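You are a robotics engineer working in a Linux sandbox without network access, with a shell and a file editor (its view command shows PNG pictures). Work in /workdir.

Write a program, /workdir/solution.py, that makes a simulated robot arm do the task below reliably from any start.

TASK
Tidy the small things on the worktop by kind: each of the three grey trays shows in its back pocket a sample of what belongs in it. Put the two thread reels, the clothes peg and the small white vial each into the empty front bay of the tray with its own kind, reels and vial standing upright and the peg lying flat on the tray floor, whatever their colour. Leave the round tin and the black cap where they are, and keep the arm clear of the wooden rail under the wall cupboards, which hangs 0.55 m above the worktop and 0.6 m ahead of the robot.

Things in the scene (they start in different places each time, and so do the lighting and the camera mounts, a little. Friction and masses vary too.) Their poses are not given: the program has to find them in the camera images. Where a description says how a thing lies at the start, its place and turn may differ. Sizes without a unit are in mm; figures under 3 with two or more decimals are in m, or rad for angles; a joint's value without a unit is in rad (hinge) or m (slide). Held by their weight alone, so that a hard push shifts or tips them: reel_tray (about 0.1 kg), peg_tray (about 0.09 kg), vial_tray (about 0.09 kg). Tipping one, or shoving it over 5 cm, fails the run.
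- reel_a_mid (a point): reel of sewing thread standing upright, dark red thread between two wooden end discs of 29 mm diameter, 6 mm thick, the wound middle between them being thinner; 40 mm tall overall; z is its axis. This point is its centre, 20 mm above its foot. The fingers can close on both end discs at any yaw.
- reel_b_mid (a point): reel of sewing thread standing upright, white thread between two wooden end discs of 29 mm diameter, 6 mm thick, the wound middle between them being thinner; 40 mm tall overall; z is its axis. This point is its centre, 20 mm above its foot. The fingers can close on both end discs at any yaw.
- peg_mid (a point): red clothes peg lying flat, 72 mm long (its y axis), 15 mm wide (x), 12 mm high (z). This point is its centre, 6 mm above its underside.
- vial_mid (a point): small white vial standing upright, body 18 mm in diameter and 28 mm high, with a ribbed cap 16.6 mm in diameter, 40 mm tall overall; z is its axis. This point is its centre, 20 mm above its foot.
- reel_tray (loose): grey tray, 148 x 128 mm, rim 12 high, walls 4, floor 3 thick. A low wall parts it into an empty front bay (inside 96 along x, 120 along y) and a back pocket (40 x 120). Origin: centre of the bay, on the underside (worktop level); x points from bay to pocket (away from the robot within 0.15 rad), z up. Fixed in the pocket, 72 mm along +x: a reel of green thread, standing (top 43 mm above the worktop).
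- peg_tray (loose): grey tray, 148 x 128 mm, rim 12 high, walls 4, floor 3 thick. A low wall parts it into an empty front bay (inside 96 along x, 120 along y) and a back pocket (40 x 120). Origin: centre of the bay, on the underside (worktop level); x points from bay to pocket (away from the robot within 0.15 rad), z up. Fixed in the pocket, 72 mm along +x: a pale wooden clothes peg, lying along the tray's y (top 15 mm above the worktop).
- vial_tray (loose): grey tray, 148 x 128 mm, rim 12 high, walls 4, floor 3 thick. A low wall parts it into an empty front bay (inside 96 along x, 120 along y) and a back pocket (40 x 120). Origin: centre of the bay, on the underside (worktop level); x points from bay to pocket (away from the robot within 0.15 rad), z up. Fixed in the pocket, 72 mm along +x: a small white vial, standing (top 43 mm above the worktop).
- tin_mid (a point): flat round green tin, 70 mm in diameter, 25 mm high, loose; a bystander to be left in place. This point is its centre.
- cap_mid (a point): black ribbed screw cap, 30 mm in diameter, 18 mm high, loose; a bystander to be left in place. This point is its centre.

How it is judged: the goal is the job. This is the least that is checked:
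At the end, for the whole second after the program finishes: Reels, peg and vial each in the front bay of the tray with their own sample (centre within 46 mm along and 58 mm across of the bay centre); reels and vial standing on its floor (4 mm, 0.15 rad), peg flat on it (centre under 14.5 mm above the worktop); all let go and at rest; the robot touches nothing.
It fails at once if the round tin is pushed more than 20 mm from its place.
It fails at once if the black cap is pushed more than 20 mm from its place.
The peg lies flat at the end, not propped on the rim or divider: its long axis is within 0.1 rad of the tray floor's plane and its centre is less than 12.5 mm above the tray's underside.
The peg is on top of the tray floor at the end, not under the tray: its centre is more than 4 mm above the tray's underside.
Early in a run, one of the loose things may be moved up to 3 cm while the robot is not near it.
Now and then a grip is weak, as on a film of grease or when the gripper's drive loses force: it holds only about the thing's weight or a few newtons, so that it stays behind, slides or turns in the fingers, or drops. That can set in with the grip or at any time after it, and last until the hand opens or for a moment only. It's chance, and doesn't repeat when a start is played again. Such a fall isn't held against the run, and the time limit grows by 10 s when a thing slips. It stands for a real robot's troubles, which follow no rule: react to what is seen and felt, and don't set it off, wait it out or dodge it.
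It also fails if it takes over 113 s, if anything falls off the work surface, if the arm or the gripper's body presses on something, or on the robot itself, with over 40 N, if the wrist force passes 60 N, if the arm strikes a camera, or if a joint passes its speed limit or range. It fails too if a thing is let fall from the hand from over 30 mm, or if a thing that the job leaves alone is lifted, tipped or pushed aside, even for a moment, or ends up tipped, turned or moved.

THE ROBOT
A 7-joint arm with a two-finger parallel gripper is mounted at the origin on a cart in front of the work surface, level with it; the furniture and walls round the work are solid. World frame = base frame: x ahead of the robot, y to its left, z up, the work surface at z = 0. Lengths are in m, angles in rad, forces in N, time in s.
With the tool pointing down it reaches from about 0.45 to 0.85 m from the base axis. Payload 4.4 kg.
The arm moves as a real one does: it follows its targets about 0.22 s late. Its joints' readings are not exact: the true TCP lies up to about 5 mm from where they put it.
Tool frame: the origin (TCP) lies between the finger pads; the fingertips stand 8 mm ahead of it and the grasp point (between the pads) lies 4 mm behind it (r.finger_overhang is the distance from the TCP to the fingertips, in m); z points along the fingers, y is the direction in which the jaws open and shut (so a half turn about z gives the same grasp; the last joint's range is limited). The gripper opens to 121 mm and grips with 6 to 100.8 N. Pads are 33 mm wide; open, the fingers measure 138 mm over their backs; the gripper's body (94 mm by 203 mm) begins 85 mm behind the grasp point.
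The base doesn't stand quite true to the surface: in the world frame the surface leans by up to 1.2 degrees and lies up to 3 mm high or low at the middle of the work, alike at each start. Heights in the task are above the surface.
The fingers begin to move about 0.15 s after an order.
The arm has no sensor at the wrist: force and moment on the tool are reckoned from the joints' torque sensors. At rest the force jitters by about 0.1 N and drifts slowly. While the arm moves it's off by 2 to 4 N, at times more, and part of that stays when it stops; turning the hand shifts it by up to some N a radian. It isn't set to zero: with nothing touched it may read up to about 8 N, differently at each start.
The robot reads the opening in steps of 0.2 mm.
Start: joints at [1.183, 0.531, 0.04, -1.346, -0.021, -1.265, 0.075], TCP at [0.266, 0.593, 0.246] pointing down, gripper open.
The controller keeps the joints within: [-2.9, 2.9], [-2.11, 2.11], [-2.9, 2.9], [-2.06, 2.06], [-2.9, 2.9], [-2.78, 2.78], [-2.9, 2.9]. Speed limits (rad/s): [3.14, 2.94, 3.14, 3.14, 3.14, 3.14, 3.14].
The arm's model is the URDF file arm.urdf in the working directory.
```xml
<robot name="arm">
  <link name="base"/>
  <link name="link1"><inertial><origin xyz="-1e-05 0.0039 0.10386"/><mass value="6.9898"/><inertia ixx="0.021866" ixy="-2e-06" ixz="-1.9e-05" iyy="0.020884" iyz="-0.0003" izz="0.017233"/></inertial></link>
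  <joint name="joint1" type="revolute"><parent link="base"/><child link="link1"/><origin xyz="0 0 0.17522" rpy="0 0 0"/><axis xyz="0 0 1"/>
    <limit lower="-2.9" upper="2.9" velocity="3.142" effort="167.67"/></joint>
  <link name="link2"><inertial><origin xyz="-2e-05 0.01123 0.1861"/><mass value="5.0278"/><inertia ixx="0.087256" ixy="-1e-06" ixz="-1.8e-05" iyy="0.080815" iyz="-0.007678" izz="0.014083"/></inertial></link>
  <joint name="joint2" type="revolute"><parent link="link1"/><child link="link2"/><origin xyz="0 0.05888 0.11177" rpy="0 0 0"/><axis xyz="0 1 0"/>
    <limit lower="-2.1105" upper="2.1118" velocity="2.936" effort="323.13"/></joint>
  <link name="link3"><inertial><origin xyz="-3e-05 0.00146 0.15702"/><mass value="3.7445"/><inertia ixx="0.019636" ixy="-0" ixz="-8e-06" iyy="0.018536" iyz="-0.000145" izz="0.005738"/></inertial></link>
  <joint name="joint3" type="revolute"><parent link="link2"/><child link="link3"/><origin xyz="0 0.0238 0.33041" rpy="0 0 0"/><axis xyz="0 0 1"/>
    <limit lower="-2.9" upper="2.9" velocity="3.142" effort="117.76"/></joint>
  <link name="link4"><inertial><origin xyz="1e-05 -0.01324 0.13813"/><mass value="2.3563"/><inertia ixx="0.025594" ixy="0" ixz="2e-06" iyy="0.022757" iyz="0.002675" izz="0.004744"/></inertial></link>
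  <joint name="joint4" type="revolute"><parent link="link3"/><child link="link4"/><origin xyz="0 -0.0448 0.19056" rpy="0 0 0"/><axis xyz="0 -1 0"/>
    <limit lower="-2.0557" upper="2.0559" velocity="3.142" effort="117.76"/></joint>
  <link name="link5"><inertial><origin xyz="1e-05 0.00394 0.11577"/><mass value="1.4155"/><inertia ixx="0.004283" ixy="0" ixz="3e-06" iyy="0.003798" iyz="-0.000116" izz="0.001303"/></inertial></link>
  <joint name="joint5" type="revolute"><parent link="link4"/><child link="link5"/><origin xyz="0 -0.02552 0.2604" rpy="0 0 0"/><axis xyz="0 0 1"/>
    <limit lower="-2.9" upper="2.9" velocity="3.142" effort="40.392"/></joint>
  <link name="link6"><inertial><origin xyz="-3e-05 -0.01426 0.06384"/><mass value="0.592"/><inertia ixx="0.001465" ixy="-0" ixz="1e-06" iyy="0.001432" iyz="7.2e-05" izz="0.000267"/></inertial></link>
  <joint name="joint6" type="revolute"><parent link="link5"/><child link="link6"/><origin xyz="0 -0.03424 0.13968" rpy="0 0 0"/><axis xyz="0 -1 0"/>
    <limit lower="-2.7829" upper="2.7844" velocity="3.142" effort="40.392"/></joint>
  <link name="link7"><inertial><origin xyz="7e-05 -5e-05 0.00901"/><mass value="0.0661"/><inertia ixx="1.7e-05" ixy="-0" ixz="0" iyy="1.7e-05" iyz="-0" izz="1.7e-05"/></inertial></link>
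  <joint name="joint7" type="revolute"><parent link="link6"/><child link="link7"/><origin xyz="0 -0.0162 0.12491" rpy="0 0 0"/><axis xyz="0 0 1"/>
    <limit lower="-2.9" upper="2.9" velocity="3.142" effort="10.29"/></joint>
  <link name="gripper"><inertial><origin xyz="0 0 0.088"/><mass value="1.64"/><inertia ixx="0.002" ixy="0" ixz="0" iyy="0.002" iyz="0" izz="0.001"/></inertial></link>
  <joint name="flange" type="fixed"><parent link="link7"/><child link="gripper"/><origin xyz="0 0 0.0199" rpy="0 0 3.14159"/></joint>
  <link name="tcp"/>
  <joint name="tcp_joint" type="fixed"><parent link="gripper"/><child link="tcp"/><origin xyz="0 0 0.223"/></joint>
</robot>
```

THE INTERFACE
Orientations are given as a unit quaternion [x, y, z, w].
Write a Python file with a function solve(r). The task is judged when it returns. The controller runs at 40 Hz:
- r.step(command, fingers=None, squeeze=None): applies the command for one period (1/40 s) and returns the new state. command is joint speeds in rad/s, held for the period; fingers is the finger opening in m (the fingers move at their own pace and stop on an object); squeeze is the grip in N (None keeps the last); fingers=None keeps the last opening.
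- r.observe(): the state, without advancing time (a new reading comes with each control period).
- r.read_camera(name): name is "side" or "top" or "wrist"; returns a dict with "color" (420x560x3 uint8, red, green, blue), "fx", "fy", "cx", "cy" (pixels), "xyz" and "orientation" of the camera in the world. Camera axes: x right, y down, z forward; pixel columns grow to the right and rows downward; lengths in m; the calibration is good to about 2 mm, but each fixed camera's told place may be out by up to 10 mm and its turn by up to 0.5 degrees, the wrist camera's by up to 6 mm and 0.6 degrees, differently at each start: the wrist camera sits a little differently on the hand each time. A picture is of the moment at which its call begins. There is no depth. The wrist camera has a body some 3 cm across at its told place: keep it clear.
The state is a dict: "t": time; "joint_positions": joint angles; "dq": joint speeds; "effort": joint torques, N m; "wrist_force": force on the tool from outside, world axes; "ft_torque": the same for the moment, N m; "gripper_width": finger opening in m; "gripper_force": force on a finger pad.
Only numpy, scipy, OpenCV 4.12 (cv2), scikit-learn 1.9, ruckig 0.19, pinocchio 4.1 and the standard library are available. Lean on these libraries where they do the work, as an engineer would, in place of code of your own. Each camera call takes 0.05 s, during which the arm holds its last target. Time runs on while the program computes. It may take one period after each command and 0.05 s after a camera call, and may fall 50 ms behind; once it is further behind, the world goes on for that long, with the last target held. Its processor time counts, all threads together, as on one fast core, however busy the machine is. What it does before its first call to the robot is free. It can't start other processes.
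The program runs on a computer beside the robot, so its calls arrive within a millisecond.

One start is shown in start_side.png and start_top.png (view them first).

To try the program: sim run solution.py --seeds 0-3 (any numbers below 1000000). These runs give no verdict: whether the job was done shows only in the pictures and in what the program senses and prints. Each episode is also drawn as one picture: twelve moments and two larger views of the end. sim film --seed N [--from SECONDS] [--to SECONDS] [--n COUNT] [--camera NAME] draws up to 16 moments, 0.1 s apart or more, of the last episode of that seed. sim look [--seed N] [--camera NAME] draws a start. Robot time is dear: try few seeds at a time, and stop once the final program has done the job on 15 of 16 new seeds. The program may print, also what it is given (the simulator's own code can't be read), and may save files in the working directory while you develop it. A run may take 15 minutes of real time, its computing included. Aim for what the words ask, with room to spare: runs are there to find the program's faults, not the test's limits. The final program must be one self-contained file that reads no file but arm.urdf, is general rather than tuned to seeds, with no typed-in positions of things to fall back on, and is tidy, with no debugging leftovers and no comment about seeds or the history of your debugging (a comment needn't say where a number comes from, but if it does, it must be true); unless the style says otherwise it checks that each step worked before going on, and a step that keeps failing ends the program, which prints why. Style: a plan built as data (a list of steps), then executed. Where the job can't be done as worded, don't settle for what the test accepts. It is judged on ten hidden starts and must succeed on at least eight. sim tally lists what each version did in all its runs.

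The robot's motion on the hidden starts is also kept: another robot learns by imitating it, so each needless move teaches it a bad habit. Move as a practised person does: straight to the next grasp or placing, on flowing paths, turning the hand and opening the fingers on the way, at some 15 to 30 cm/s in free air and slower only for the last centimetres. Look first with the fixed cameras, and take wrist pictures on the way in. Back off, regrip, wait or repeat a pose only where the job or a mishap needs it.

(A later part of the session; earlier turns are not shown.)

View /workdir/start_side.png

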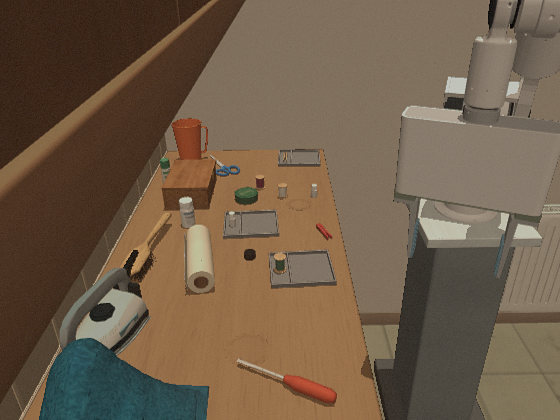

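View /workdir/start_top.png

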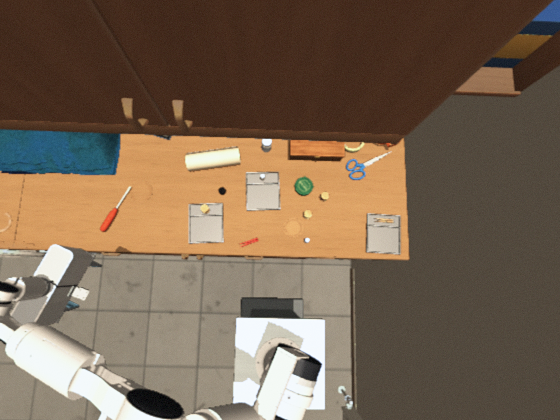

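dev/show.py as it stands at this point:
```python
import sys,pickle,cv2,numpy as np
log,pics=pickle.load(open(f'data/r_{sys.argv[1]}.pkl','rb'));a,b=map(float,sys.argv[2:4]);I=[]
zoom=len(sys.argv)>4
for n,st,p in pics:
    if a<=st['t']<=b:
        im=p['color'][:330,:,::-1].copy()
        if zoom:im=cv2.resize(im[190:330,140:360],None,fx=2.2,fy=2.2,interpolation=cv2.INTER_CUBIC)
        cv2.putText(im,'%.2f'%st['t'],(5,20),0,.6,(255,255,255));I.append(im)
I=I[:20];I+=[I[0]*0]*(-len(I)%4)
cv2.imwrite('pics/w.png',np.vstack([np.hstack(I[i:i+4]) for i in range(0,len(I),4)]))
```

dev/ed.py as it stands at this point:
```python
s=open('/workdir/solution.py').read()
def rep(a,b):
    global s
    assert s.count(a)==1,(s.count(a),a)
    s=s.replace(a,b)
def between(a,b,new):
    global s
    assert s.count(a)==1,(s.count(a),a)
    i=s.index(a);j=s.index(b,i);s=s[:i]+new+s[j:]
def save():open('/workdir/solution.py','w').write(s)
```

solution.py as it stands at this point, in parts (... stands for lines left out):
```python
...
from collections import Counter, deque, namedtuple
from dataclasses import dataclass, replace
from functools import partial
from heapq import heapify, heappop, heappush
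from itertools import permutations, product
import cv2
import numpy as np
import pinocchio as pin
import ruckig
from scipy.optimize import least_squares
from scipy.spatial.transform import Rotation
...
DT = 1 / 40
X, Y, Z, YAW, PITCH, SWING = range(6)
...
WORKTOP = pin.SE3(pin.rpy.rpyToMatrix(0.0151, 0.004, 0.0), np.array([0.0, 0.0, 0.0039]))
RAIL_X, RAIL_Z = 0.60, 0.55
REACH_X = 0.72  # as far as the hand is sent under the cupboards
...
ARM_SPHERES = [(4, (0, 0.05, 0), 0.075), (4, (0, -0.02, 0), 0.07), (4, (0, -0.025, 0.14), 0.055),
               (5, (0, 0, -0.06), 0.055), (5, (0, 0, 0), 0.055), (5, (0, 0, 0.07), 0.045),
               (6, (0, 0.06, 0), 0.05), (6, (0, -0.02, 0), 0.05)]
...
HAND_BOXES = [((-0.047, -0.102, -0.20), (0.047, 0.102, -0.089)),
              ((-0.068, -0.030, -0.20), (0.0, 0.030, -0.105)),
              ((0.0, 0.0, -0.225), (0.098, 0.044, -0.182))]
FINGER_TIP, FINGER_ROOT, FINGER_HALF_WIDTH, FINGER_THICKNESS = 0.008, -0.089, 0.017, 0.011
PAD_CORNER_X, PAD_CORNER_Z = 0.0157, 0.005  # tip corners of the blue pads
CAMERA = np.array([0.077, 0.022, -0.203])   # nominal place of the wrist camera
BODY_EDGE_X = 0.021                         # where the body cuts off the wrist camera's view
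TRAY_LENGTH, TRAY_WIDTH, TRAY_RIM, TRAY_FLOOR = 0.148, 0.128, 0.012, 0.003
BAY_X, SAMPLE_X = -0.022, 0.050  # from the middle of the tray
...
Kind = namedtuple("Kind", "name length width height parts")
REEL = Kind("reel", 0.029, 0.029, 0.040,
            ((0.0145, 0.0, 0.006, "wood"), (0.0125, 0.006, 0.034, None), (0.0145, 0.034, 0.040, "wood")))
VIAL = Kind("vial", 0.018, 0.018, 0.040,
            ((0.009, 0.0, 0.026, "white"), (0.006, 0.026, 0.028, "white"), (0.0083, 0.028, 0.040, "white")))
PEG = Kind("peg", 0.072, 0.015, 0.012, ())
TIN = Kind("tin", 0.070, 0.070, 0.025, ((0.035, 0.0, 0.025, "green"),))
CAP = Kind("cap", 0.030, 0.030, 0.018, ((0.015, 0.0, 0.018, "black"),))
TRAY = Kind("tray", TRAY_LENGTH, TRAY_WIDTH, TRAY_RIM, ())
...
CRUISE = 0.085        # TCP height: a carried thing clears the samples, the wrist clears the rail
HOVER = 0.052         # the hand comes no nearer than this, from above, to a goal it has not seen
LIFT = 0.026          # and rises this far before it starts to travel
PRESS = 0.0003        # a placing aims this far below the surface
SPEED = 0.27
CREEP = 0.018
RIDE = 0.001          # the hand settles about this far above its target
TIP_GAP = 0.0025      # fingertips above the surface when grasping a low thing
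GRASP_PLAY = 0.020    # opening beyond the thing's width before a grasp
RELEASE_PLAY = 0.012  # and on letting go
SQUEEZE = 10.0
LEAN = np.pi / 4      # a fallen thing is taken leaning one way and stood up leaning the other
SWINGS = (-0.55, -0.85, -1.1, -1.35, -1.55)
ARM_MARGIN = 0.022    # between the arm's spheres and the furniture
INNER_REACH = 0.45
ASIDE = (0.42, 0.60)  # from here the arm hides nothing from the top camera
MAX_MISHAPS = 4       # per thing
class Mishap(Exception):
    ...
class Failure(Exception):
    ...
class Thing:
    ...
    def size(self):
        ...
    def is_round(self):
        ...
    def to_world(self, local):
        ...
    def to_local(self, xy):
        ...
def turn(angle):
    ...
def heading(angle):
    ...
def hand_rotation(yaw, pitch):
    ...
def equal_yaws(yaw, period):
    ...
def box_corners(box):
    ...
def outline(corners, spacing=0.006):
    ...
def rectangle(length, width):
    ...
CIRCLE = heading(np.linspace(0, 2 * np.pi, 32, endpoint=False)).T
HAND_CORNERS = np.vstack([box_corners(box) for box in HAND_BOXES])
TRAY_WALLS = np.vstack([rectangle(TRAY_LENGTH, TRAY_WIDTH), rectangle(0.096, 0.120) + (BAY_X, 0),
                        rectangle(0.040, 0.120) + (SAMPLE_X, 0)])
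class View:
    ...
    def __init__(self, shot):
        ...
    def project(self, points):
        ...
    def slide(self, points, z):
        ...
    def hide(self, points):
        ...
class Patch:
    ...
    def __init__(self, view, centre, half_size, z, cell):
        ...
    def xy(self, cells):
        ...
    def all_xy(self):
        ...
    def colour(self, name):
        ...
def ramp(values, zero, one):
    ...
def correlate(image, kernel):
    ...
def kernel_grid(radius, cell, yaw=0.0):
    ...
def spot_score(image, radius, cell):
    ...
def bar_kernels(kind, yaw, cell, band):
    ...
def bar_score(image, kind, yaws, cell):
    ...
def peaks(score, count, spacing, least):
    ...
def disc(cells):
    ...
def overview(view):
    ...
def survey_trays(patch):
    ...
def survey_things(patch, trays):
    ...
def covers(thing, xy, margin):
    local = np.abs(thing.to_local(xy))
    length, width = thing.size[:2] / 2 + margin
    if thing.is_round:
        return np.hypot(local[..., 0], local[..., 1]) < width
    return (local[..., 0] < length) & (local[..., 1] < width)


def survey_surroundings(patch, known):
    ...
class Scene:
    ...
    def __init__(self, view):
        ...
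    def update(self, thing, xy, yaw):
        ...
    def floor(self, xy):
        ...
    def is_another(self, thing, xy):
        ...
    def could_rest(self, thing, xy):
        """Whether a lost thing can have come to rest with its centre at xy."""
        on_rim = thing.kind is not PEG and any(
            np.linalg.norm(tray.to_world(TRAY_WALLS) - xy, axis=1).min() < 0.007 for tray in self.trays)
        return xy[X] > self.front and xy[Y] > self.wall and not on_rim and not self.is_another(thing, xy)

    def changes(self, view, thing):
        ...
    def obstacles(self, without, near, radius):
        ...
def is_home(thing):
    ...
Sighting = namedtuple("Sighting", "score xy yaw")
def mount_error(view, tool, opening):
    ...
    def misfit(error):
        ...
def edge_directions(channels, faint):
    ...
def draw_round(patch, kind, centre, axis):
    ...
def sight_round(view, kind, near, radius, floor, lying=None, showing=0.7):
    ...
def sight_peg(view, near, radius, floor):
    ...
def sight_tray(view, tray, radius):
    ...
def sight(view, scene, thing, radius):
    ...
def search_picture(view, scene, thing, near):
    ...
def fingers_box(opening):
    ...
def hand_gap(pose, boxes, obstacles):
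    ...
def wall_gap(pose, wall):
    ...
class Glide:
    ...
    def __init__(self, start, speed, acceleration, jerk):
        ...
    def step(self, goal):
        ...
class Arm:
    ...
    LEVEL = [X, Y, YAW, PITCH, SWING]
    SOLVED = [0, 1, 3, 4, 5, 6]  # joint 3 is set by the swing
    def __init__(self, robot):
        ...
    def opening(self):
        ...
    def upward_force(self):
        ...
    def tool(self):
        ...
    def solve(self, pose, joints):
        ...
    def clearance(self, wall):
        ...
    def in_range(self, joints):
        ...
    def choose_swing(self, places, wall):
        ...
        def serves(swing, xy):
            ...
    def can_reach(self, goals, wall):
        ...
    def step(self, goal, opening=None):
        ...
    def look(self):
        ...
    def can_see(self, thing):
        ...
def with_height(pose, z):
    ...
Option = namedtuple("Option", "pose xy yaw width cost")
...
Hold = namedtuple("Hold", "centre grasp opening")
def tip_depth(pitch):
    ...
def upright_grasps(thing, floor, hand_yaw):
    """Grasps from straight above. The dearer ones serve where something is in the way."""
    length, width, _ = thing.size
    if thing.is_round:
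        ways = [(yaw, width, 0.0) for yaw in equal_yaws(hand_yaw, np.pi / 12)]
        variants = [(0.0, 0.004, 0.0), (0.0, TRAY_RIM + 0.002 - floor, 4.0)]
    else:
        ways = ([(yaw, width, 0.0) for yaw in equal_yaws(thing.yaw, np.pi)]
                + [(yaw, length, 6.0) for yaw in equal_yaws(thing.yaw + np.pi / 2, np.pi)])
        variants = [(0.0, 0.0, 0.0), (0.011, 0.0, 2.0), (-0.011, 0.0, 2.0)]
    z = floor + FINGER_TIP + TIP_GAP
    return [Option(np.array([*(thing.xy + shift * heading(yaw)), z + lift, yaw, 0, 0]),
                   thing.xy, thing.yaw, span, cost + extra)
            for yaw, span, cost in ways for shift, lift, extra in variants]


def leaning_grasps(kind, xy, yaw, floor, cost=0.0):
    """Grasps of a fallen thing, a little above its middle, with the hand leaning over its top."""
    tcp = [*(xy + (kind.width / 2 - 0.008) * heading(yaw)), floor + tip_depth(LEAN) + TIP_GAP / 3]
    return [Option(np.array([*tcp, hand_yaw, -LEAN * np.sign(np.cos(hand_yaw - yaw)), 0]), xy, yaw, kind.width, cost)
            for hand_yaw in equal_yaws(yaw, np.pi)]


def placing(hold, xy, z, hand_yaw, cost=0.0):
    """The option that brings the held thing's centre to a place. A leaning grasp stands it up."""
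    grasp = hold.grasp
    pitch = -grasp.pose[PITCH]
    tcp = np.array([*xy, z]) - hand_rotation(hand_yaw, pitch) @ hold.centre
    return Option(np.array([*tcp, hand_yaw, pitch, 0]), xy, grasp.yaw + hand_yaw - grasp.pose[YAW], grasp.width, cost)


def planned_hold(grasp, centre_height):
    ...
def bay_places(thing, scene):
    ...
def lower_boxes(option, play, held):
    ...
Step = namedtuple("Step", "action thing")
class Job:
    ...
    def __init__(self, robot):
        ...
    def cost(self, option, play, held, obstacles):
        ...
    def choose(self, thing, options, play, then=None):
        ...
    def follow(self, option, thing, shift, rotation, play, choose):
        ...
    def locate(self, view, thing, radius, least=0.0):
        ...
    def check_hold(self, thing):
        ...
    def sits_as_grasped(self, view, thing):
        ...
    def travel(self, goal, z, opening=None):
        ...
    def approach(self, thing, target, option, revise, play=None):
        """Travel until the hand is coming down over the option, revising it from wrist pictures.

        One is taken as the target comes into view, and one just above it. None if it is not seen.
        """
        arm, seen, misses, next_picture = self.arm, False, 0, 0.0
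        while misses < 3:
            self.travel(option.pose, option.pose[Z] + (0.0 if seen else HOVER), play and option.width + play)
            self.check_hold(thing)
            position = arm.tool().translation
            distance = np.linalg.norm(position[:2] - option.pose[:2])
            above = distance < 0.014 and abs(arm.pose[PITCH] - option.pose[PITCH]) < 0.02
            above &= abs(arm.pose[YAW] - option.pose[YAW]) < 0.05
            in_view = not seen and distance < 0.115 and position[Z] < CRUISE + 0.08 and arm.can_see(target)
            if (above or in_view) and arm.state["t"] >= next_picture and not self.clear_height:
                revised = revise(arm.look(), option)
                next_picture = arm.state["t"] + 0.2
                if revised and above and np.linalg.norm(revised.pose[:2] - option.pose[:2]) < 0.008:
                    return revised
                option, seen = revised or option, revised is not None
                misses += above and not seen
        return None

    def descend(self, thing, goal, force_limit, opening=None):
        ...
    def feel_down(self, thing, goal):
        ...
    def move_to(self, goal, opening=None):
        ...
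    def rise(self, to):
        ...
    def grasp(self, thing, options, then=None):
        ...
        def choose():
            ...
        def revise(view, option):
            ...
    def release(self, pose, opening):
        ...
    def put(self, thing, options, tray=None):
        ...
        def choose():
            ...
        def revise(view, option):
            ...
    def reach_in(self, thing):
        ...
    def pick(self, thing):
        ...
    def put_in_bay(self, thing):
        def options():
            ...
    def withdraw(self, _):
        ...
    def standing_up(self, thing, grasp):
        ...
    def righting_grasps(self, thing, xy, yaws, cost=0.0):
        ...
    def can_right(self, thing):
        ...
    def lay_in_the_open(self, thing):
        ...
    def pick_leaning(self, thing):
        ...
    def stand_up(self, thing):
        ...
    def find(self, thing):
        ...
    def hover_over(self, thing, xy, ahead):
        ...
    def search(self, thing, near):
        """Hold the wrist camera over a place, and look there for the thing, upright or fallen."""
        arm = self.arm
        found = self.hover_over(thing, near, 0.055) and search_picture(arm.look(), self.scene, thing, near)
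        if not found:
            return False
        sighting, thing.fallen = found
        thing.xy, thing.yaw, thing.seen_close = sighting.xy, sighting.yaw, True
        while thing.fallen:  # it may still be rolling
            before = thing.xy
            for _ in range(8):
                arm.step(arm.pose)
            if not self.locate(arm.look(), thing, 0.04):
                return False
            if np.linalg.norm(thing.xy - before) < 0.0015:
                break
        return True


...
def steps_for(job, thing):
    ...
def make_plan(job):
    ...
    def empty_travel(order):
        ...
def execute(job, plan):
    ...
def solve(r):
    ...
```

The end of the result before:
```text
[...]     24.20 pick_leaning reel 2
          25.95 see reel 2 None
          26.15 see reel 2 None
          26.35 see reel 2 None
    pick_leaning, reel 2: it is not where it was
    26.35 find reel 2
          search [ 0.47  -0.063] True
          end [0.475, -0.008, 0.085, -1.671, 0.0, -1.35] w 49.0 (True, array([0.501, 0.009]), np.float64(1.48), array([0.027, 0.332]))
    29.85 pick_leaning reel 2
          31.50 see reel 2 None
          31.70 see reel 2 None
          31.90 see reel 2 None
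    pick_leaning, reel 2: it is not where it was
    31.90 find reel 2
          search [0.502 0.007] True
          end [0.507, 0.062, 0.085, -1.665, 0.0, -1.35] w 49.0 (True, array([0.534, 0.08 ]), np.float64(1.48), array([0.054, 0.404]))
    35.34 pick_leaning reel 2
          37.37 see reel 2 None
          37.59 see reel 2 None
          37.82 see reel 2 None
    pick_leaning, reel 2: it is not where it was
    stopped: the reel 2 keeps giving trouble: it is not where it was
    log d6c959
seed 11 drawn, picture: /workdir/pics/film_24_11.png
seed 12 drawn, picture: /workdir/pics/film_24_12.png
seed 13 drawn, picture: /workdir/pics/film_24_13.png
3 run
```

```bash
cd /workdir; python3 dev/show.py aff629 10 18; cp pics/w.png pics/w1.png; python3 dev/show.py d6c959 16 24;  cp pics/w.png pics/w2.png; python3 dev/show.py 1c4879 66 76; python3 -c "
import pickle,cv2,numpy as np
cv2.imwrite('pics/w.png',np.vstack([cv2.imread('pics/'+n+'.png') for n in('w1','w2','w')]))
for h,a,b in(('aff629',12.6,14.4),('d6c959',20.5,22.3),('1c4879',70,71.8),('1c4879',74.8,76)):
  log,p=pickle.load(open(f'data/r_{h}.pkl','rb'))
  print([(round(s['t'],2),round(s['gripper_width']*1000,1),round(s['gripper_force'],1)) for u,s in log[::2] if a<s['t']<b])"
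```

View /workdir/pics/w.png

```text
[(12.65, 49.0, 0.0), (12.7, 49.0, 0.0), (12.75, 49.0, 0.0), (12.8, 47.8, 0.0), (12.85, 42.4, 0.0), (12.9, 35.0, 0.0), (12.95, 27.0, 0.0), (13.0, 19.0, 0.1), (13.05, 17.3, 10.0), (13.1, 17.3, 10.0), (13.15, 17.3, 10.0), (13.2, 17.3, 10.0), (13.25, 18.4, 4.0), (13.3, 24.0, 4.0), (13.35, 31.2, 3.9), (13.4, 39.2, 3.8), (13.45, 45.4, 3.8), (13.5, 47.8, 3.8), (13.55, 48.6, 3.8), (13.6, 48.8, 3.8), (13.65, 49.0, 3.8), (13.7, 49.0, 3.8), (13.75, 49.0, 3.8), (13.8, 49.0, 3.8), (13.85, 49.0, 3.8), (13.9, 49.0, 3.8), (13.95, 49.0, 3.8), (14.0, 49.0, 3.8), (14.05, 49.0, 3.8), (14.1, 49.0, 3.8), (14.15, 49.0, 3.8), (14.2, 49.0, 3.8), (14.25, 49.0, 3.8), (14.3, 49.0, 3.8), (14.35, 49.0, 3.8)]
[(20.52, 49.0, 0.0), (20.57, 49.0, 0.0), (20.62, 49.0, 0.0), (20.68, 47.8, 0.0), (20.73, 42.4, 0.0), (20.77, 35.0, 0.0), (20.82, 27.2, 1.8), (20.88, 19.0, 3.5), (20.93, 17.4, 12.8), (20.98, 17.4, 12.8), (21.02, 17.4, 12.8), (21.07, 17.4, 12.8), (21.12, 18.7, 5.4), (21.18, 24.2, 5.0), (21.23, 31.5, 4.7), (21.27, 39.4, 4.5), (21.32, 45.6, 4.5), (21.38, 47.8, 4.5), (21.43, 48.6, 4.5), (21.48, 48.8, 4.5), (21.52, 49.0, 4.6), (21.57, 49.0, 4.6), (21.62, 49.0, 4.6), (21.68, 49.0, 4.6), (21.73, 49.0, 4.6), (21.77, 49.0, 4.6), (21.82, 49.0, 4.6), (21.88, 49.0, 4.6), (21.93, 49.0, 4.6), (21.98, 49.0, 4.6), (22.02, 49.0, 4.6), (22.07, 49.0, 4.6), (22.12, 49.0, 4.6), (22.18, 49.0, 4.6), (22.23, 49.0, 4.6), (22.27, 49.0, 4.6)]
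[(70.01, 49.0, 0.0), (70.06, 49.0, 0.0), (70.11, 49.0, 0.0), (70.16, 45.4, 0.0), (70.21, 38.9, 0.0), (70.26, 31.2, 0.0), (70.31, 23.0, 0.0), (70.36, 17.6, 11.3), (70.41, 17.6, 11.4), (70.46, 17.6, 11.4), (70.51, 17.6, 11.5), (70.56, 16.5, 22.2), (70.61, 20.2, 5.6), (70.66, 26.7, 5.5), (70.71, 34.4, 5.4), (70.76, 42.4, 5.4), (70.81, 46.7, 5.4), (70.86, 48.2, 5.4), (70.91, 48.6, 5.4), (70.96, 49.0, 5.5), (71.01, 49.0, 5.5), (71.06, 49.0, 5.5), (71.11, 49.0, 5.5), (71.16, 49.0, 5.5), (71.21, 49.0, 5.5), (71.26, 49.0, 5.5), (71.31, 49.0, 5.5), (71.36, 49.0, 5.5), (71.41, 49.0, 5.5), (71.46, 49.0, 5.5), (71.51, 49.0, 5.5), (71.56, 49.0, 5.5), (71.61, 49.0, 5.5), (71.66, 49.0, 5.5), (71.71, 49.0, 5.5), (71.76, 49.0, 5.5)]
[(74.83, 49.0, 5.5), (74.88, 49.0, 5.5), (74.92, 49.0, 5.5), (74.97, 47.8, 5.5), (75.03, 42.4, 5.4), (75.08, 35.0, 5.5), (75.12, 27.2, 5.5), (75.17, 19.0, 5.5), (75.22, 17.4, 13.1), (75.28, 17.4, 13.1), (75.33, 17.4, 13.1), (75.38, 17.4, 13.1), (75.42, 18.6, 5.4), (75.47, 24.0, 5.2), (75.53, 31.4, 5.2), (75.58, 39.4, 5.2), (75.62, 45.4, 5.2), (75.67, 47.8, 5.2), (75.72, 48.6, 5.2), (75.78, 48.8, 5.2), (75.83, 49.0, 5.2), (75.88, 49.0, 5.2), (75.92, 49.0, 5.2), (75.97, 49.0, 5.2)]
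```

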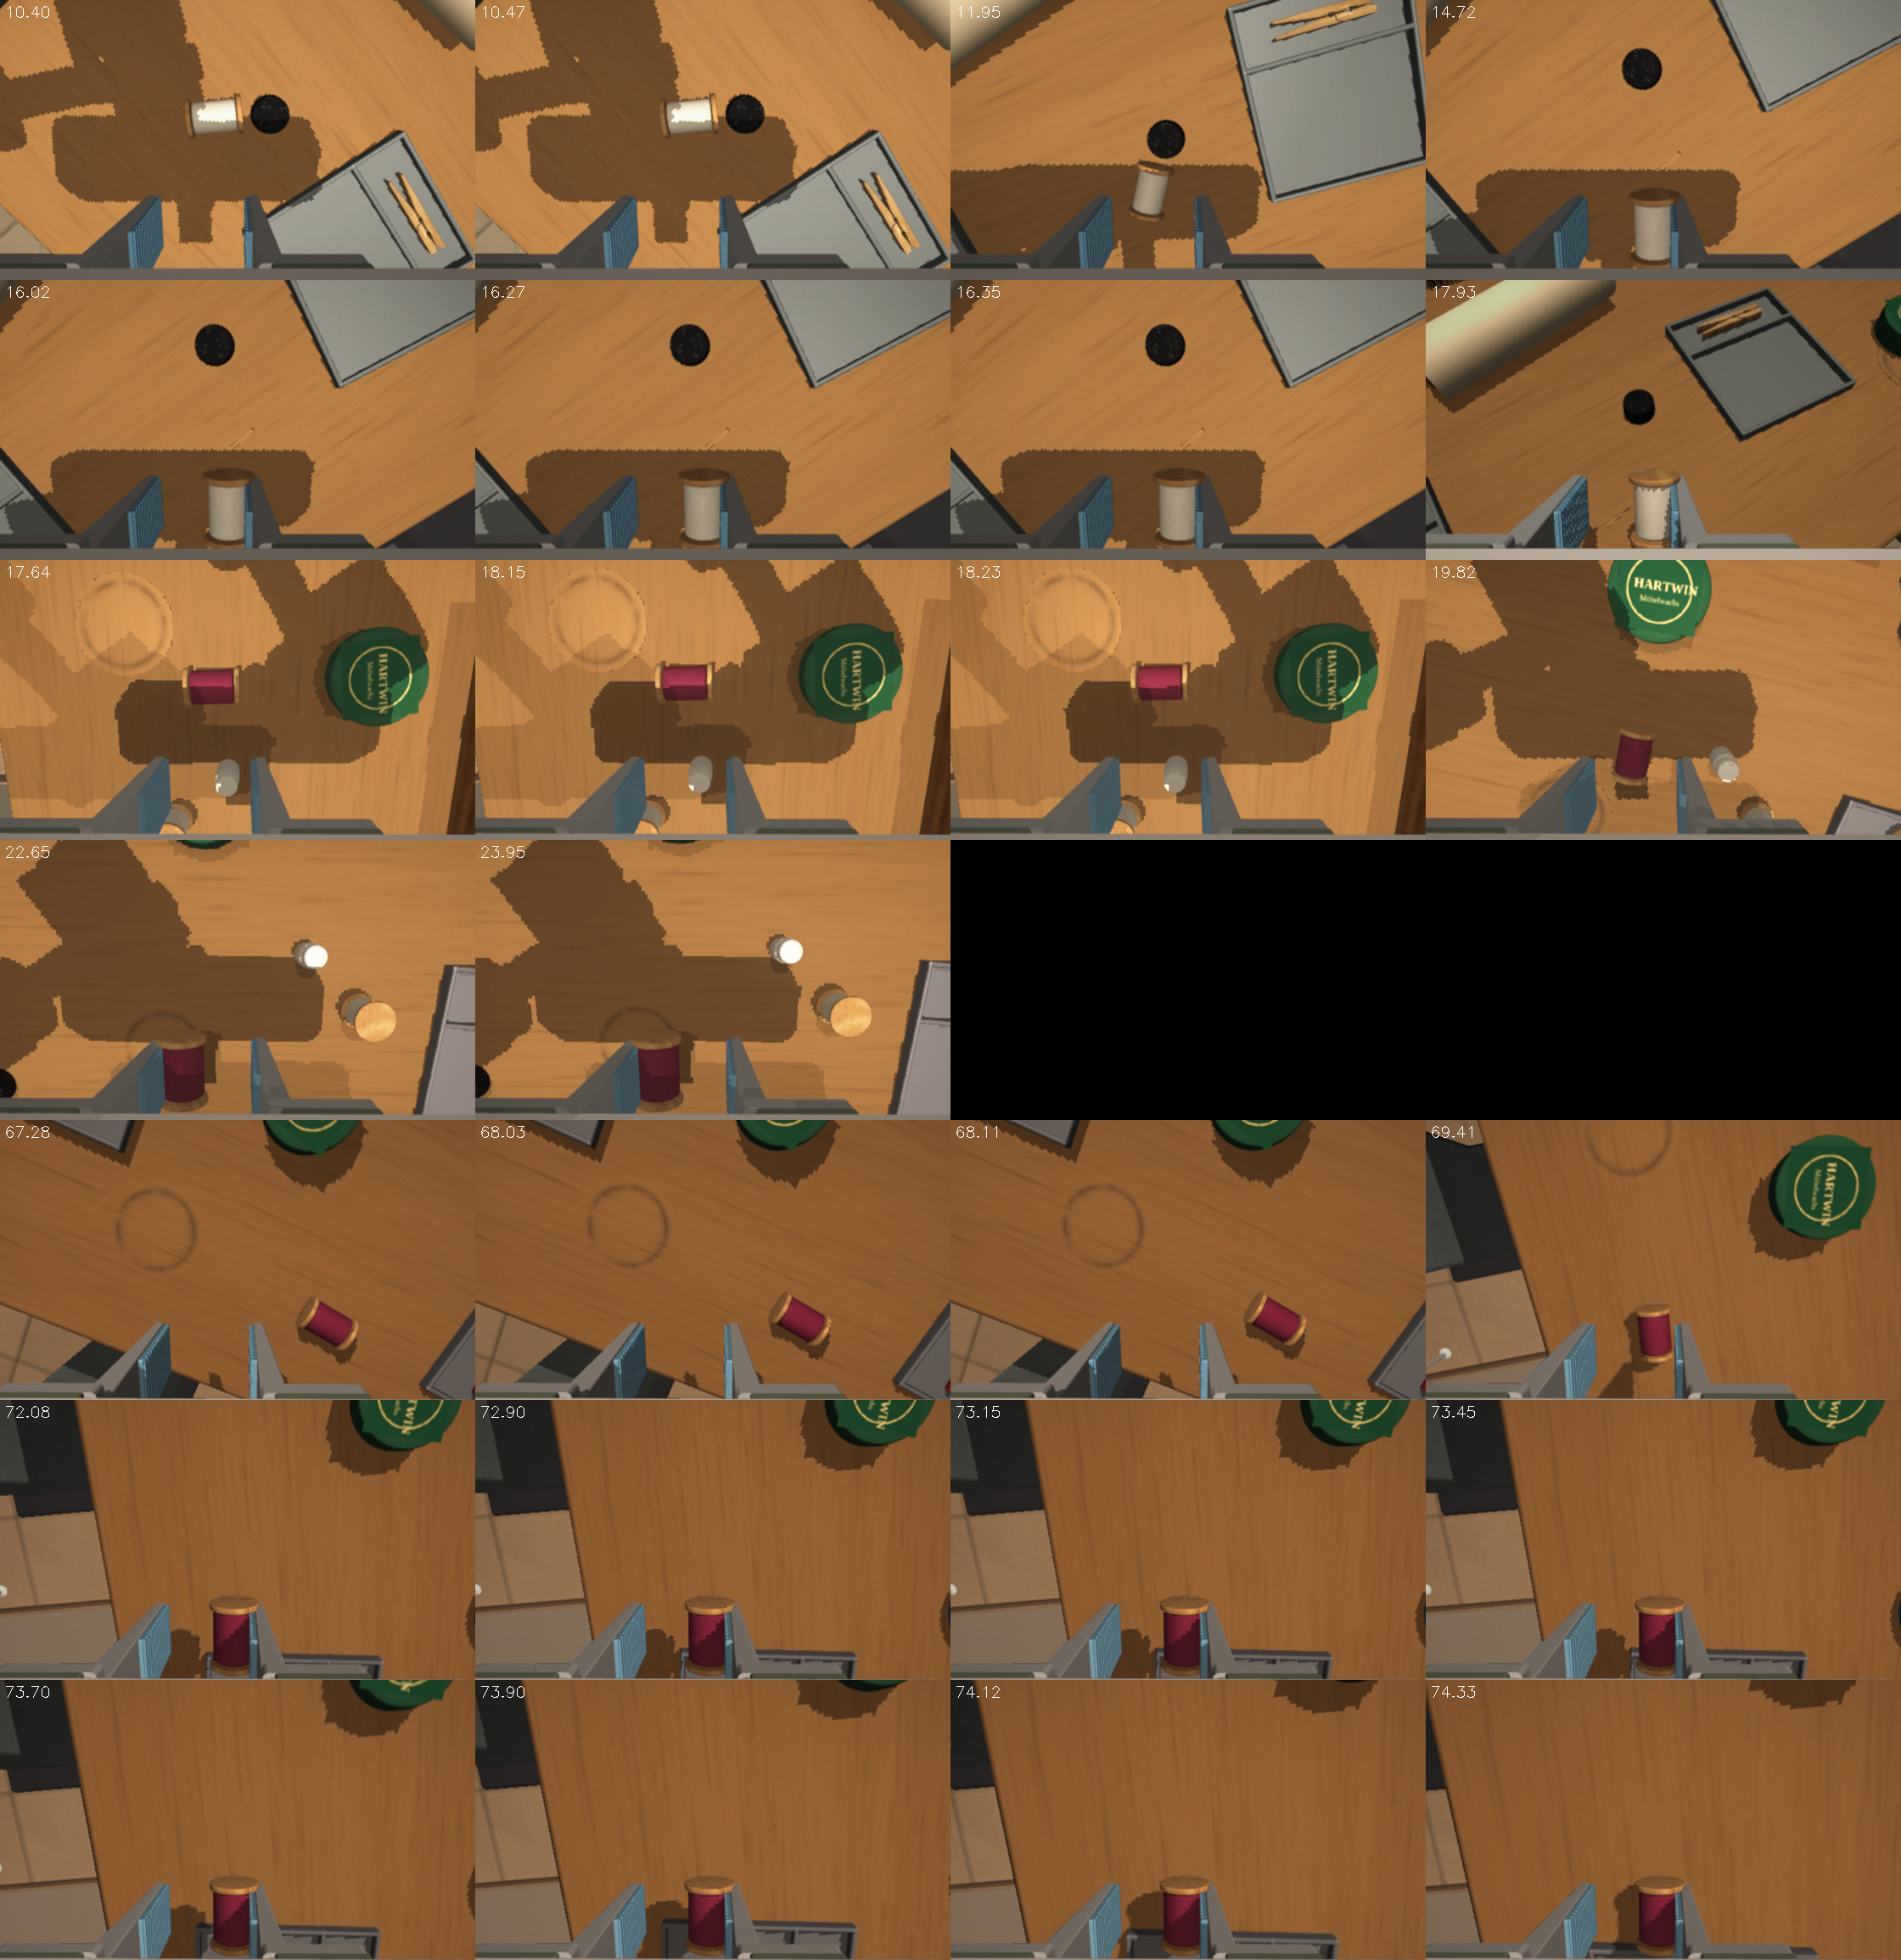

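```bash
cd /workdir; python3 - <<'E'
import sys;sys.path.insert(0,'dev')
from ed import *
between('''    if thing.is_round:
        ways''','''def placing(''','''    # Each way: (hand yaws, span of the jaws, shifts along the pads, extra height, cost).
    if thing.is_round:
        any_yaw = equal_yaws(hand_yaw, np.pi / 12)
        ways = [(any_yaw, width, [0.0], 0.0, 0.0), (any_yaw, width, [0.0], TRAY_RIM + 0.002 - floor, 4.0)]
    else:
        along, across = equal_yaws(thing.yaw, np.pi), equal_yaws(thing.yaw + np.pi / 2, np.pi)
        aside = [-0.013, 0.013]
        ways = [(along, width, aside, 0.0, 2.0), (across, length, [0.0], 0.0, 2.0 if thing.fallen else 6.0),
                (across, length, aside, 0.0, 8.0)]
        if thing.kind is not REEL:  # a pad on a fallen reel's middle would wedge between its discs
            ways.append((along, width, [0.0], 0.0, 0.0))
    z = floor + FINGER_TIP + TIP_GAP
    return [Option(np.array([*(thing.xy + shift * heading(yaw)), z + lift, yaw, 0, 0]), thing.xy, thing.yaw, span, cost)
            for yaws, span, shifts, lift, cost in ways for yaw in yaws for shift in shifts]


def leaning_grasps(kind, xy, yaw, floor, cost=0.0):
    """Grasps of a fallen vial's body, or reel's upper disc, with the hand leaning over its top."""
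    tcp = [*(xy + (0.010 if kind is REEL else 0.001) * heading(yaw)), floor + tip_depth(LEAN) + TIP_GAP / 3]
    return [Option(np.array([*tcp, hand_yaw, -LEAN * np.sign(np.cos(hand_yaw - yaw)), 0]), xy, yaw, kind.width, cost)
            for hand_yaw in equal_yaws(yaw, np.pi)]


''')
rep('''        return xy[X] > self.front and xy[Y] > self.wall and not on_rim and not self.is_another(thing, xy)''','''        in_clutter = np.linalg.norm(self.clutter - xy, axis=1).min(initial=1.0) < thing.kind.width / 2
        return xy[X] > self.front and xy[Y] > self.wall and not (on_rim or in_clutter or self.is_another(thing, xy))''')
rep('''        found = self.hover_over(thing, near, 0.055) and search_picture(arm.look(), self.scene, thing, near)
        if not found:
''','''        if not self.hover_over(thing, near, 0.055):
            return False
        if arm.opening > thing.kind.width + 0.01 and arm.state["gripper_force"] > 2.0:
            raise Failure(f"the {thing.name} is wedged on a finger")
        found = search_picture(arm.look(), self.scene, thing, near)
        if not found:
''')
rep('''        arm, seen, misses, next_picture = self.arm, False, 0, 0.0
        while misses < 3:''','''        arm, seen, tries, next_picture = self.arm, False, 0, 0.0
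        while tries < 4:''')
rep("misses += above and not seen","tries += above")
save()
import pickle,numpy as np
log,p=pickle.load(open('data/r_d6c959.pkl','rb'))
for u,s in log[::3]:
    if np.abs(s['dq']).max()>1.9:print(round(s['t'],2),u.round(2),s['joint_positions'].round(2),s['dq'].round(1))
E
(cat solution.py dev/harness.py dev/inject.py; echo "_WHO={'vial':.9,'reel 2':.9,'reel 1':.8}") > trial.py; sim run trial.py --seeds 12-14 > out.txt; grep -v "see .* \[" out.txt
```

```text
25.48 [ 0.48 -0.07  0.08 -1.11  0.53 -1.26] [ 0.84  1.   -1.22 -2.    1.19 -0.7  -0.14] [ 0.7  0.5 -0.2 -0.1 -0.3  0.5  2.1]
25.55 [ 0.48 -0.07  0.08 -1.2   0.58 -1.27] [ 0.89  1.04 -1.24 -2.    1.16 -0.67  0.02] [ 0.7  0.6 -0.1  0.  -0.5  0.3  2.2]
25.62 [ 0.48 -0.06  0.08 -1.3   0.63 -1.28] [ 0.93  1.09 -1.25 -1.99  1.12 -0.66  0.19] [ 0.6  0.6 -0.1  0.1 -0.6  0.1  2.3]
25.7 [ 0.48 -0.06  0.08 -1.4   0.67 -1.29] [ 0.97  1.14 -1.26 -1.98  1.06 -0.66  0.37] [ 0.5  0.7 -0.1  0.2 -0.8 -0.1  2.3]
25.77 [ 0.47 -0.06  0.08 -1.49  0.71 -1.31] [ 1.    1.19 -1.27 -1.95  1.   -0.68  0.54] [ 0.3  0.7 -0.1  0.4 -0.8 -0.4  2.3]
25.85 [ 0.47 -0.06  0.08 -1.56  0.74 -1.32] [ 1.03  1.24 -1.28 -1.92  0.94 -0.71  0.72] [ 0.2  0.7 -0.2  0.5 -0.9 -0.6  2.3]
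25.93 [ 0.47 -0.06  0.08 -1.62  0.76 -1.33] [ 1.04  1.3  -1.29 -1.88  0.87 -0.77  0.89] [ 0.1  0.8 -0.2  0.7 -0.8 -0.9  2.2]
seed 12: ran (79.88 s, 1.83 s of it while the program computed)
  peaks (forces smoothed over 0.04 s; joint_speed as a share of its limit): {'wrist_N': 17.13, 'joint_speed': 0.63}
  printed:
    0.23 reach_in reel 1
          end [0.265, 0.596, 0.235, 1.149, 0.0, 0.04] w 121.1 (False, array([0.513, 0.345]), 0.0, array([-0.118,  0.702]))
    0.23 pick reel 1
          end [0.509, 0.336, 0.01, 1.149, 0.0, -1.35] w 26.2 [-0.7 -0.  -9. ]
    3.35 put_in_bay reel 1
          INJECT 4.15
    put_in_bay, reel 1: it slipped from the fingers
    4.65 find reel 1
          end [0.476, 0.17, 0.085, 0.848, 0.0, -1.35] w 49.0 (True, array([0.463, 0.263]), np.float64(0.17), array([-0.153,  0.626]))
    7.15 pick reel 1
          end [0.449, 0.26, 0.01, 0.175, 0.0, -1.35] w 26.2 [12.5  0.  -3.8]
    9.15 lay_in_the_open reel 1
          end [0.522, 0.284, 0.053, -0.822, -0.0, -1.35] w 41.0 (True, array([0.531, 0.273]), np.float64(-0.82), array([-0.087,  0.644]))
    11.97 pick_leaning reel 1
          end [0.538, 0.268, 0.019, -0.822, -0.785, -1.35] w 26.6 [-3.8  0.  10.1]
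    14.65 stand_up reel 1
          end [0.528, 0.279, 0.07, -0.822, 0.785, -1.35] w 41.0 (False, array([0.531, 0.277]), np.float64(-0.82), array([-0.087,  0.646]))
    19.02 pick reel 1
          end [0.531, 0.277, 0.01, -0.822, 0.0, -1.35] w 25.8 [ 0.4  0.  -9.3]
    21.75 put_in_bay reel 1
          end [0.528, -0.352, 0.056, -0.036, -0.0, -1.35] w 41.0 (False, array([ 0.528, -0.351]), np.float64(-0.04), array([-0.023,  0.022]))
    26.32 pick reel 2
          end [0.464, -0.158, 0.01, -0.036, 0.0, -1.35] w 25.9 [-0.8 -0.  -9.3]
    28.60 put_in_bay reel 2
          INJECT 29.525
    put_in_bay, reel 2: it slipped from the fingers
    30.02 find reel 2
          end [0.486, -0.296, 0.085, -0.036, 0.0, -1.35] w 49.0 (True, array([ 0.509, -0.288]), np.float64(1.57), array([-0.045,  0.085]))
    31.66 pick reel 2
          end [0.508, -0.275, 0.01, -1.571, 0.0, -1.35] w 26.6 [13.4  0.  -3.9]
    34.38 lay_in_the_open reel 2
          end [0.572, -0.132, 0.053, -2.09, -0.0, -1.35] w 41.0 (True, array([ 0.565, -0.144]), np.float64(1.05), array([-0.002,  0.233]))
    37.06 pick_leaning reel 2
          end [0.57, -0.135, 0.019, -2.19, 0.785, -1.35] w 26.6 [ 4.5 -0.  10.4]
    39.83 stand_up reel 2
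          44.23 see reel 2 None
          44.51 see reel 2 None
    stand_up, reel 2: it did not stay as it was put
    44.51 find reel 2
          end [0.597, -0.099, 0.085, -2.19, 0.0, -1.35] w 49.0 (False, array([ 0.571, -0.151]), np.float64(0.0), array([0.005, 0.227]))
    46.43 pick reel 2
          end [0.572, -0.151, 0.01, -2.19, 0.0, -1.35] w 25.8 [ 0.6  0.  -9.2]
    48.38 put_in_bay reel 2
          end [0.57, -0.357, 0.056, -3.142, -0.0, -1.35] w 41.0 (False, array([ 0.569, -0.357]), np.float64(-0.95), array([0.022, 0.021]))
    51.33 pick peg
          53.62 see peg None
          end [0.672, -0.124, 0.01, -0.715, 0.0, -1.35] w 14.9 [-0.3  0.   4.8]
    55.25 put_in_bay peg
          end [0.549, 0.093, 0.056, -0.715, -0.0, -1.35] w 27.0 (False, array([0.55 , 0.092]), np.float64(2.41), array([ 0.001, -0.001]))
    58.30 pick vial
          end [0.404, -0.149, 0.01, -0.715, 0.0, -1.35] w 18.1 [-0.4  0.  -9.2]
    60.80 put_in_bay vial
          INJECT 61.7
    put_in_bay, vial: it slipped from the fingers
    62.17 find vial
          end [0.394, 0.028, 0.085, -0.715, 0.0, -1.35] w 37.9 (True, array([ 0.44 , -0.023]), np.float64(1.13), array([-0.091, -0.487]))
    64.38 pick_leaning vial
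          end [0.44, -0.023, 0.019, -2.014, 0.785, -1.35] w 17.6 [-5.6  0.   7.9]
    67.03 stand_up vial
          end [0.436, -0.032, 0.064, -2.014, -0.785, -1.35] w 29.9 (False, array([ 0.437, -0.028]), np.float64(1.13), array([-0.093, -0.492]))
    71.38 pick vial
          end [0.437, -0.023, 0.01, -2.014, 0.0, -1.35] w 18.1 [ 0.4  0.  -9.2]
    74.08 put_in_bay vial
          end [0.533, 0.465, 0.056, -2.014, -0.0, -1.35] w 29.9 (False, array([0.533, 0.465]), np.float64(1.13), array([-0.,  0.]))
    done: the reels, the peg and the vial were each seen in their bays
    log aff629
seed 13: ran (40.73 s, 2.58 s of it while the program computed)
  peaks (forces smoothed over 0.04 s; joint_speed as a share of its limit): {'wrist_N': 18.58, 'joint_speed': 0.55}
  printed:
    0.22 reach_in peg
          end [0.265, 0.596, 0.235, 1.149, 0.0, 0.04] w 121.1 (False, array([0.421, 0.309]), np.float64(2.09), array([-0.158,  0.102]))
    0.22 pick peg
          end [0.411, 0.3, 0.01, 2.169, 0.0, -1.35] w 14.9 [-0.  -0.   4.7]
    3.67 put_in_bay peg
          end [0.548, 0.177, 0.056, 2.169, -0.0, -1.35] w 27.0 (False, array([0.548, 0.177]), np.float64(2.17), array([-0.,  0.]))
    6.47 pick reel 2
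          end [0.538, 0.023, 0.01, 1.907, 0.0, -1.35] w 26.2 [-0.  -0.  -9.1]
    8.57 put_in_bay reel 2
          INJECT 9.4917
    put_in_bay, reel 2: it slipped from the fingers
    9.99 find reel 2
          end [0.496, -0.185, 0.085, 1.562, 0.0, -1.1] w 49.0 (True, array([ 0.559, -0.087]), np.float64(2.71), array([0.092, 0.24 ]))
    12.92 pick reel 2
          end [0.558, -0.087, 0.01, 1.142, 0.0, -1.1] w 40.3 [-0.5 -0.  -3.7]
    14.82 lay_in_the_open reel 2
          end [0.553, -0.077, 0.053, -0.41, -0.0, -1.1] w 52.0 (True, array([ 0.553, -0.076]), np.float64(1.16), array([0.086, 0.251]))
    18.04 pick_leaning reel 2
          end [0.557, -0.066, 0.019, 1.161, -0.785, -1.1] w 26.6 [-4.2 -0.  10.2]
    20.72 stand_up reel 2
          end [0.551, -0.08, 0.071, 1.161, 0.785, -1.1] w 41.0 (False, array([ 0.554, -0.074]), np.float64(1.16), array([0.087, 0.253]))
    25.09 pick reel 2
          end [0.552, -0.074, 0.01, 1.161, 0.0, -1.1] w 25.8 [-0.6 -0.  -9.2]
    27.82 put_in_bay reel 2
          end [0.45, -0.287, 0.056, 1.423, -0.0, -1.1] w 41.0 (False, array([ 0.45 , -0.288]), np.float64(1.42), array([0.   , 0.028]))
    30.94 pick reel 1
          end [0.511, -0.196, 0.01, 1.423, 0.0, -1.1] w 25.8 [-0.1 -0.  -9.2]
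    32.87 put_in_bay reel 1
          INJECT 33.6917
    put_in_bay, reel 1: it slipped from the fingers
    34.19 find reel 1
          end [0.453, -0.363, 0.085, 1.423, 0.0, -0.85] w 49.0 (True, array([ 0.48 , -0.301]), np.float64(1.67), array([0.031, 0.016]))
    35.72 pick reel 1
    pick, reel 1: there is no room or reach for a grasp
    35.72 find reel 1
          end [0.472, -0.355, 0.085, 1.423, -0.0, -0.85] w 49.0 (True, array([ 0.477, -0.301]), np.float64(1.67), array([0.028, 0.015]))
    37.82 pick reel 1
    pick, reel 1: there is no room or reach for a grasp
    37.82 find reel 1
          end [0.469, -0.356, 0.085, 1.423, 0.0, -0.85] w 49.0 (True, array([ 0.477, -0.301]), np.float64(1.67), array([0.029, 0.015]))
    38.62 pick reel 1
    pick, reel 1: there is no room or reach for a grasp
    38.62 find reel 1
          end [0.469, -0.356, 0.085, 1.423, 0.0, -0.85] w 49.0 (True, array([ 0.477, -0.301]), np.float64(1.67), array([0.029, 0.015]))
    39.31 pick reel 1
    pick, reel 1: there is no room or reach for a grasp
    stopped: the reel 1 keeps giving trouble: there is no room or reach for a grasp
    log d6c959
seed 14: ran (89.28 s, 6.23 s of it while the program computed)
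  peaks (forces smoothed over 0.04 s; joint_speed as a share of its limit): {'wrist_N': 17.46, 'joint_speed': 0.46}
  printed:
    0.23 reach_in peg
          end [0.405, 0.246, 0.085, 1.149, 0.0, -1.072] w 35.0 (False, array([ 0.424, -0.09 ]), np.float64(1.05), array([-0.059,  0.232]))
    1.95 pick peg
          end [0.422, -0.099, 0.01, 0.98, 0.0, -1.35] w 14.9 [-0.6 -0.   4.6]
    4.60 put_in_bay peg
          end [0.499, -0.326, 0.056, 0.98, -0.0, -1.35] w 27.0 (False, array([ 0.5  , -0.325]), np.float64(0.97), array([0.001, 0.001]))
    7.70 pick reel 2
          end [0.552, -0.093, 0.01, 0.98, 0.0, -1.35] w 25.9 [-0.4 -0.  -9.2]
    10.10 put_in_bay reel 2
          INJECT 11.0
    put_in_bay, reel 2: it slipped from the fingers
    11.50 find reel 2
          end [0.586, -0.053, 0.085, 1.44, 0.0, -1.35] w 49.0 (True, array([0.588, 0.001]), np.float64(0.17), array([ 0.048, -0.146]))
    24.12 pick reel 2
          end [0.588, 0.001, 0.01, 1.745, 0.0, -1.35] w 40.0 [-0.1 -0.  -4.2]
    26.23 lay_in_the_open reel 2
          end [0.544, -0.002, 0.053, -3.416, -0.0, -1.35] w 52.0 (True, array([ 0.544, -0.001]), np.float64(-5.09), array([ 0.004, -0.144]))
    32.28 pick_leaning reel 2
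          end [0.55, 0.006, 0.019, -1.746, 0.785, -1.35] w 26.4 [ 4.4  0.  10. ]
    35.73 stand_up reel 2
          end [0.545, -0.007, 0.071, -1.746, -0.785, -1.35] w 41.0 (False, array([0.541, 0.001]), np.float64(-4.89), array([ 0.002, -0.142]))
    40.11 pick reel 2
          end [0.54, -0.002, 0.01, -1.746, 0.0, -1.35] w 25.8 [ 0.4  0.  -9.3]
    42.83 put_in_bay reel 2
          end [0.524, 0.168, 0.056, -1.571, -0.0, -1.35] w 41.0 (False, array([0.524, 0.168]), np.float64(-4.71), array([0.   , 0.028]))
    45.66 pick reel 1
          end [0.606, -0.064, 0.01, -1.571, 0.0, -1.35] w 26.1 [ 0.2  0.  -8.9]
    48.08 put_in_bay reel 1
          INJECT 48.9083
    put_in_bay, reel 1: it slipped from the fingers
    49.41 find reel 1
          end [0.554, 0.116, 0.085, -1.571, 0.0, -1.35] w 49.0 (True, array([0.546, 0.033]), np.float64(2.25), array([ 0.01 , -0.109]))
    50.83 pick reel 1
          end [0.554, 0.021, 0.01, -0.893, 0.0, -1.35] w 26.6 [-13.3   0.   -3.5]
    52.85 lay_in_the_open reel 1
          end [0.541, 0.011, 0.053, 1.838, -0.0, -1.35] w 41.0 (True, array([ 0.546, -0.005]), np.float64(4.98), array([ 0.006, -0.146]))
    57.00 pick_leaning reel 1
          end [0.549, -0.014, 0.019, 1.838, 0.785, -0.55] w 26.7 [ 4.1 -0.  10.4]
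    59.67 stand_up reel 1
          end [0.545, -0.0, 0.071, 1.838, -0.785, -0.55] w 41.0 (False, array([ 0.546, -0.005]), np.float64(4.98), array([ 0.006, -0.146]))
    64.05 pick reel 1
          end [0.544, -0.001, 0.01, 1.838, 0.0, -0.55] w 25.9 [-0.1 -0.  -9.1]
    66.78 put_in_bay reel 1
          end [0.527, 0.112, 0.056, 1.838, -0.0, -0.55] w 41.0 (False, array([0.527, 0.112]), np.float64(4.98), array([-0.   , -0.028]))
    69.47 pick vial
          end [0.513, 0.266, 0.01, 1.838, 0.0, -0.55] w 18.1 [-0.4 -0.  -9. ]
    71.55 put_in_bay vial
          INJECT 72.45
    put_in_bay, vial: it slipped from the fingers
    72.97 find vial
          end [0.471, 0.347, 0.085, 1.838, 0.0, -0.55] w 38.1 (True, array([0.468, 0.313]), np.float64(4.63), array([ 0.042, -0.112]))
    75.17 pick_leaning vial
          end [0.469, 0.315, 0.019, 1.491, 0.785, -0.55] w 17.8 [-6.9 -0.   7.8]
    77.83 stand_up vial
          end [0.47, 0.326, 0.063, 1.491, -0.785, -0.55] w 29.9 (False, array([0.468, 0.311]), np.float64(4.63), array([ 0.041, -0.115]))
    82.17 pick vial
          end [0.468, 0.318, 0.01, 1.491, 0.0, -0.55] w 18.1 [-0.8 -0.  -9. ]
    84.88 put_in_bay vial
          end [0.443, 0.433, 0.06, 1.491, -0.0, -0.55] w 29.9 (False, array([0.444, 0.433]), np.float64(4.63), array([0.001, 0.001]))
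    done: the reels, the peg and the vial were each seen in their bays
    log bf085c
seed 12 drawn, picture: /workdir/pics/film_27_12.png
seed 13 drawn, picture: /workdir/pics/film_27_13.png
seed 14 drawn, picture: /workdir/pics/film_27_14.png
3 run
```

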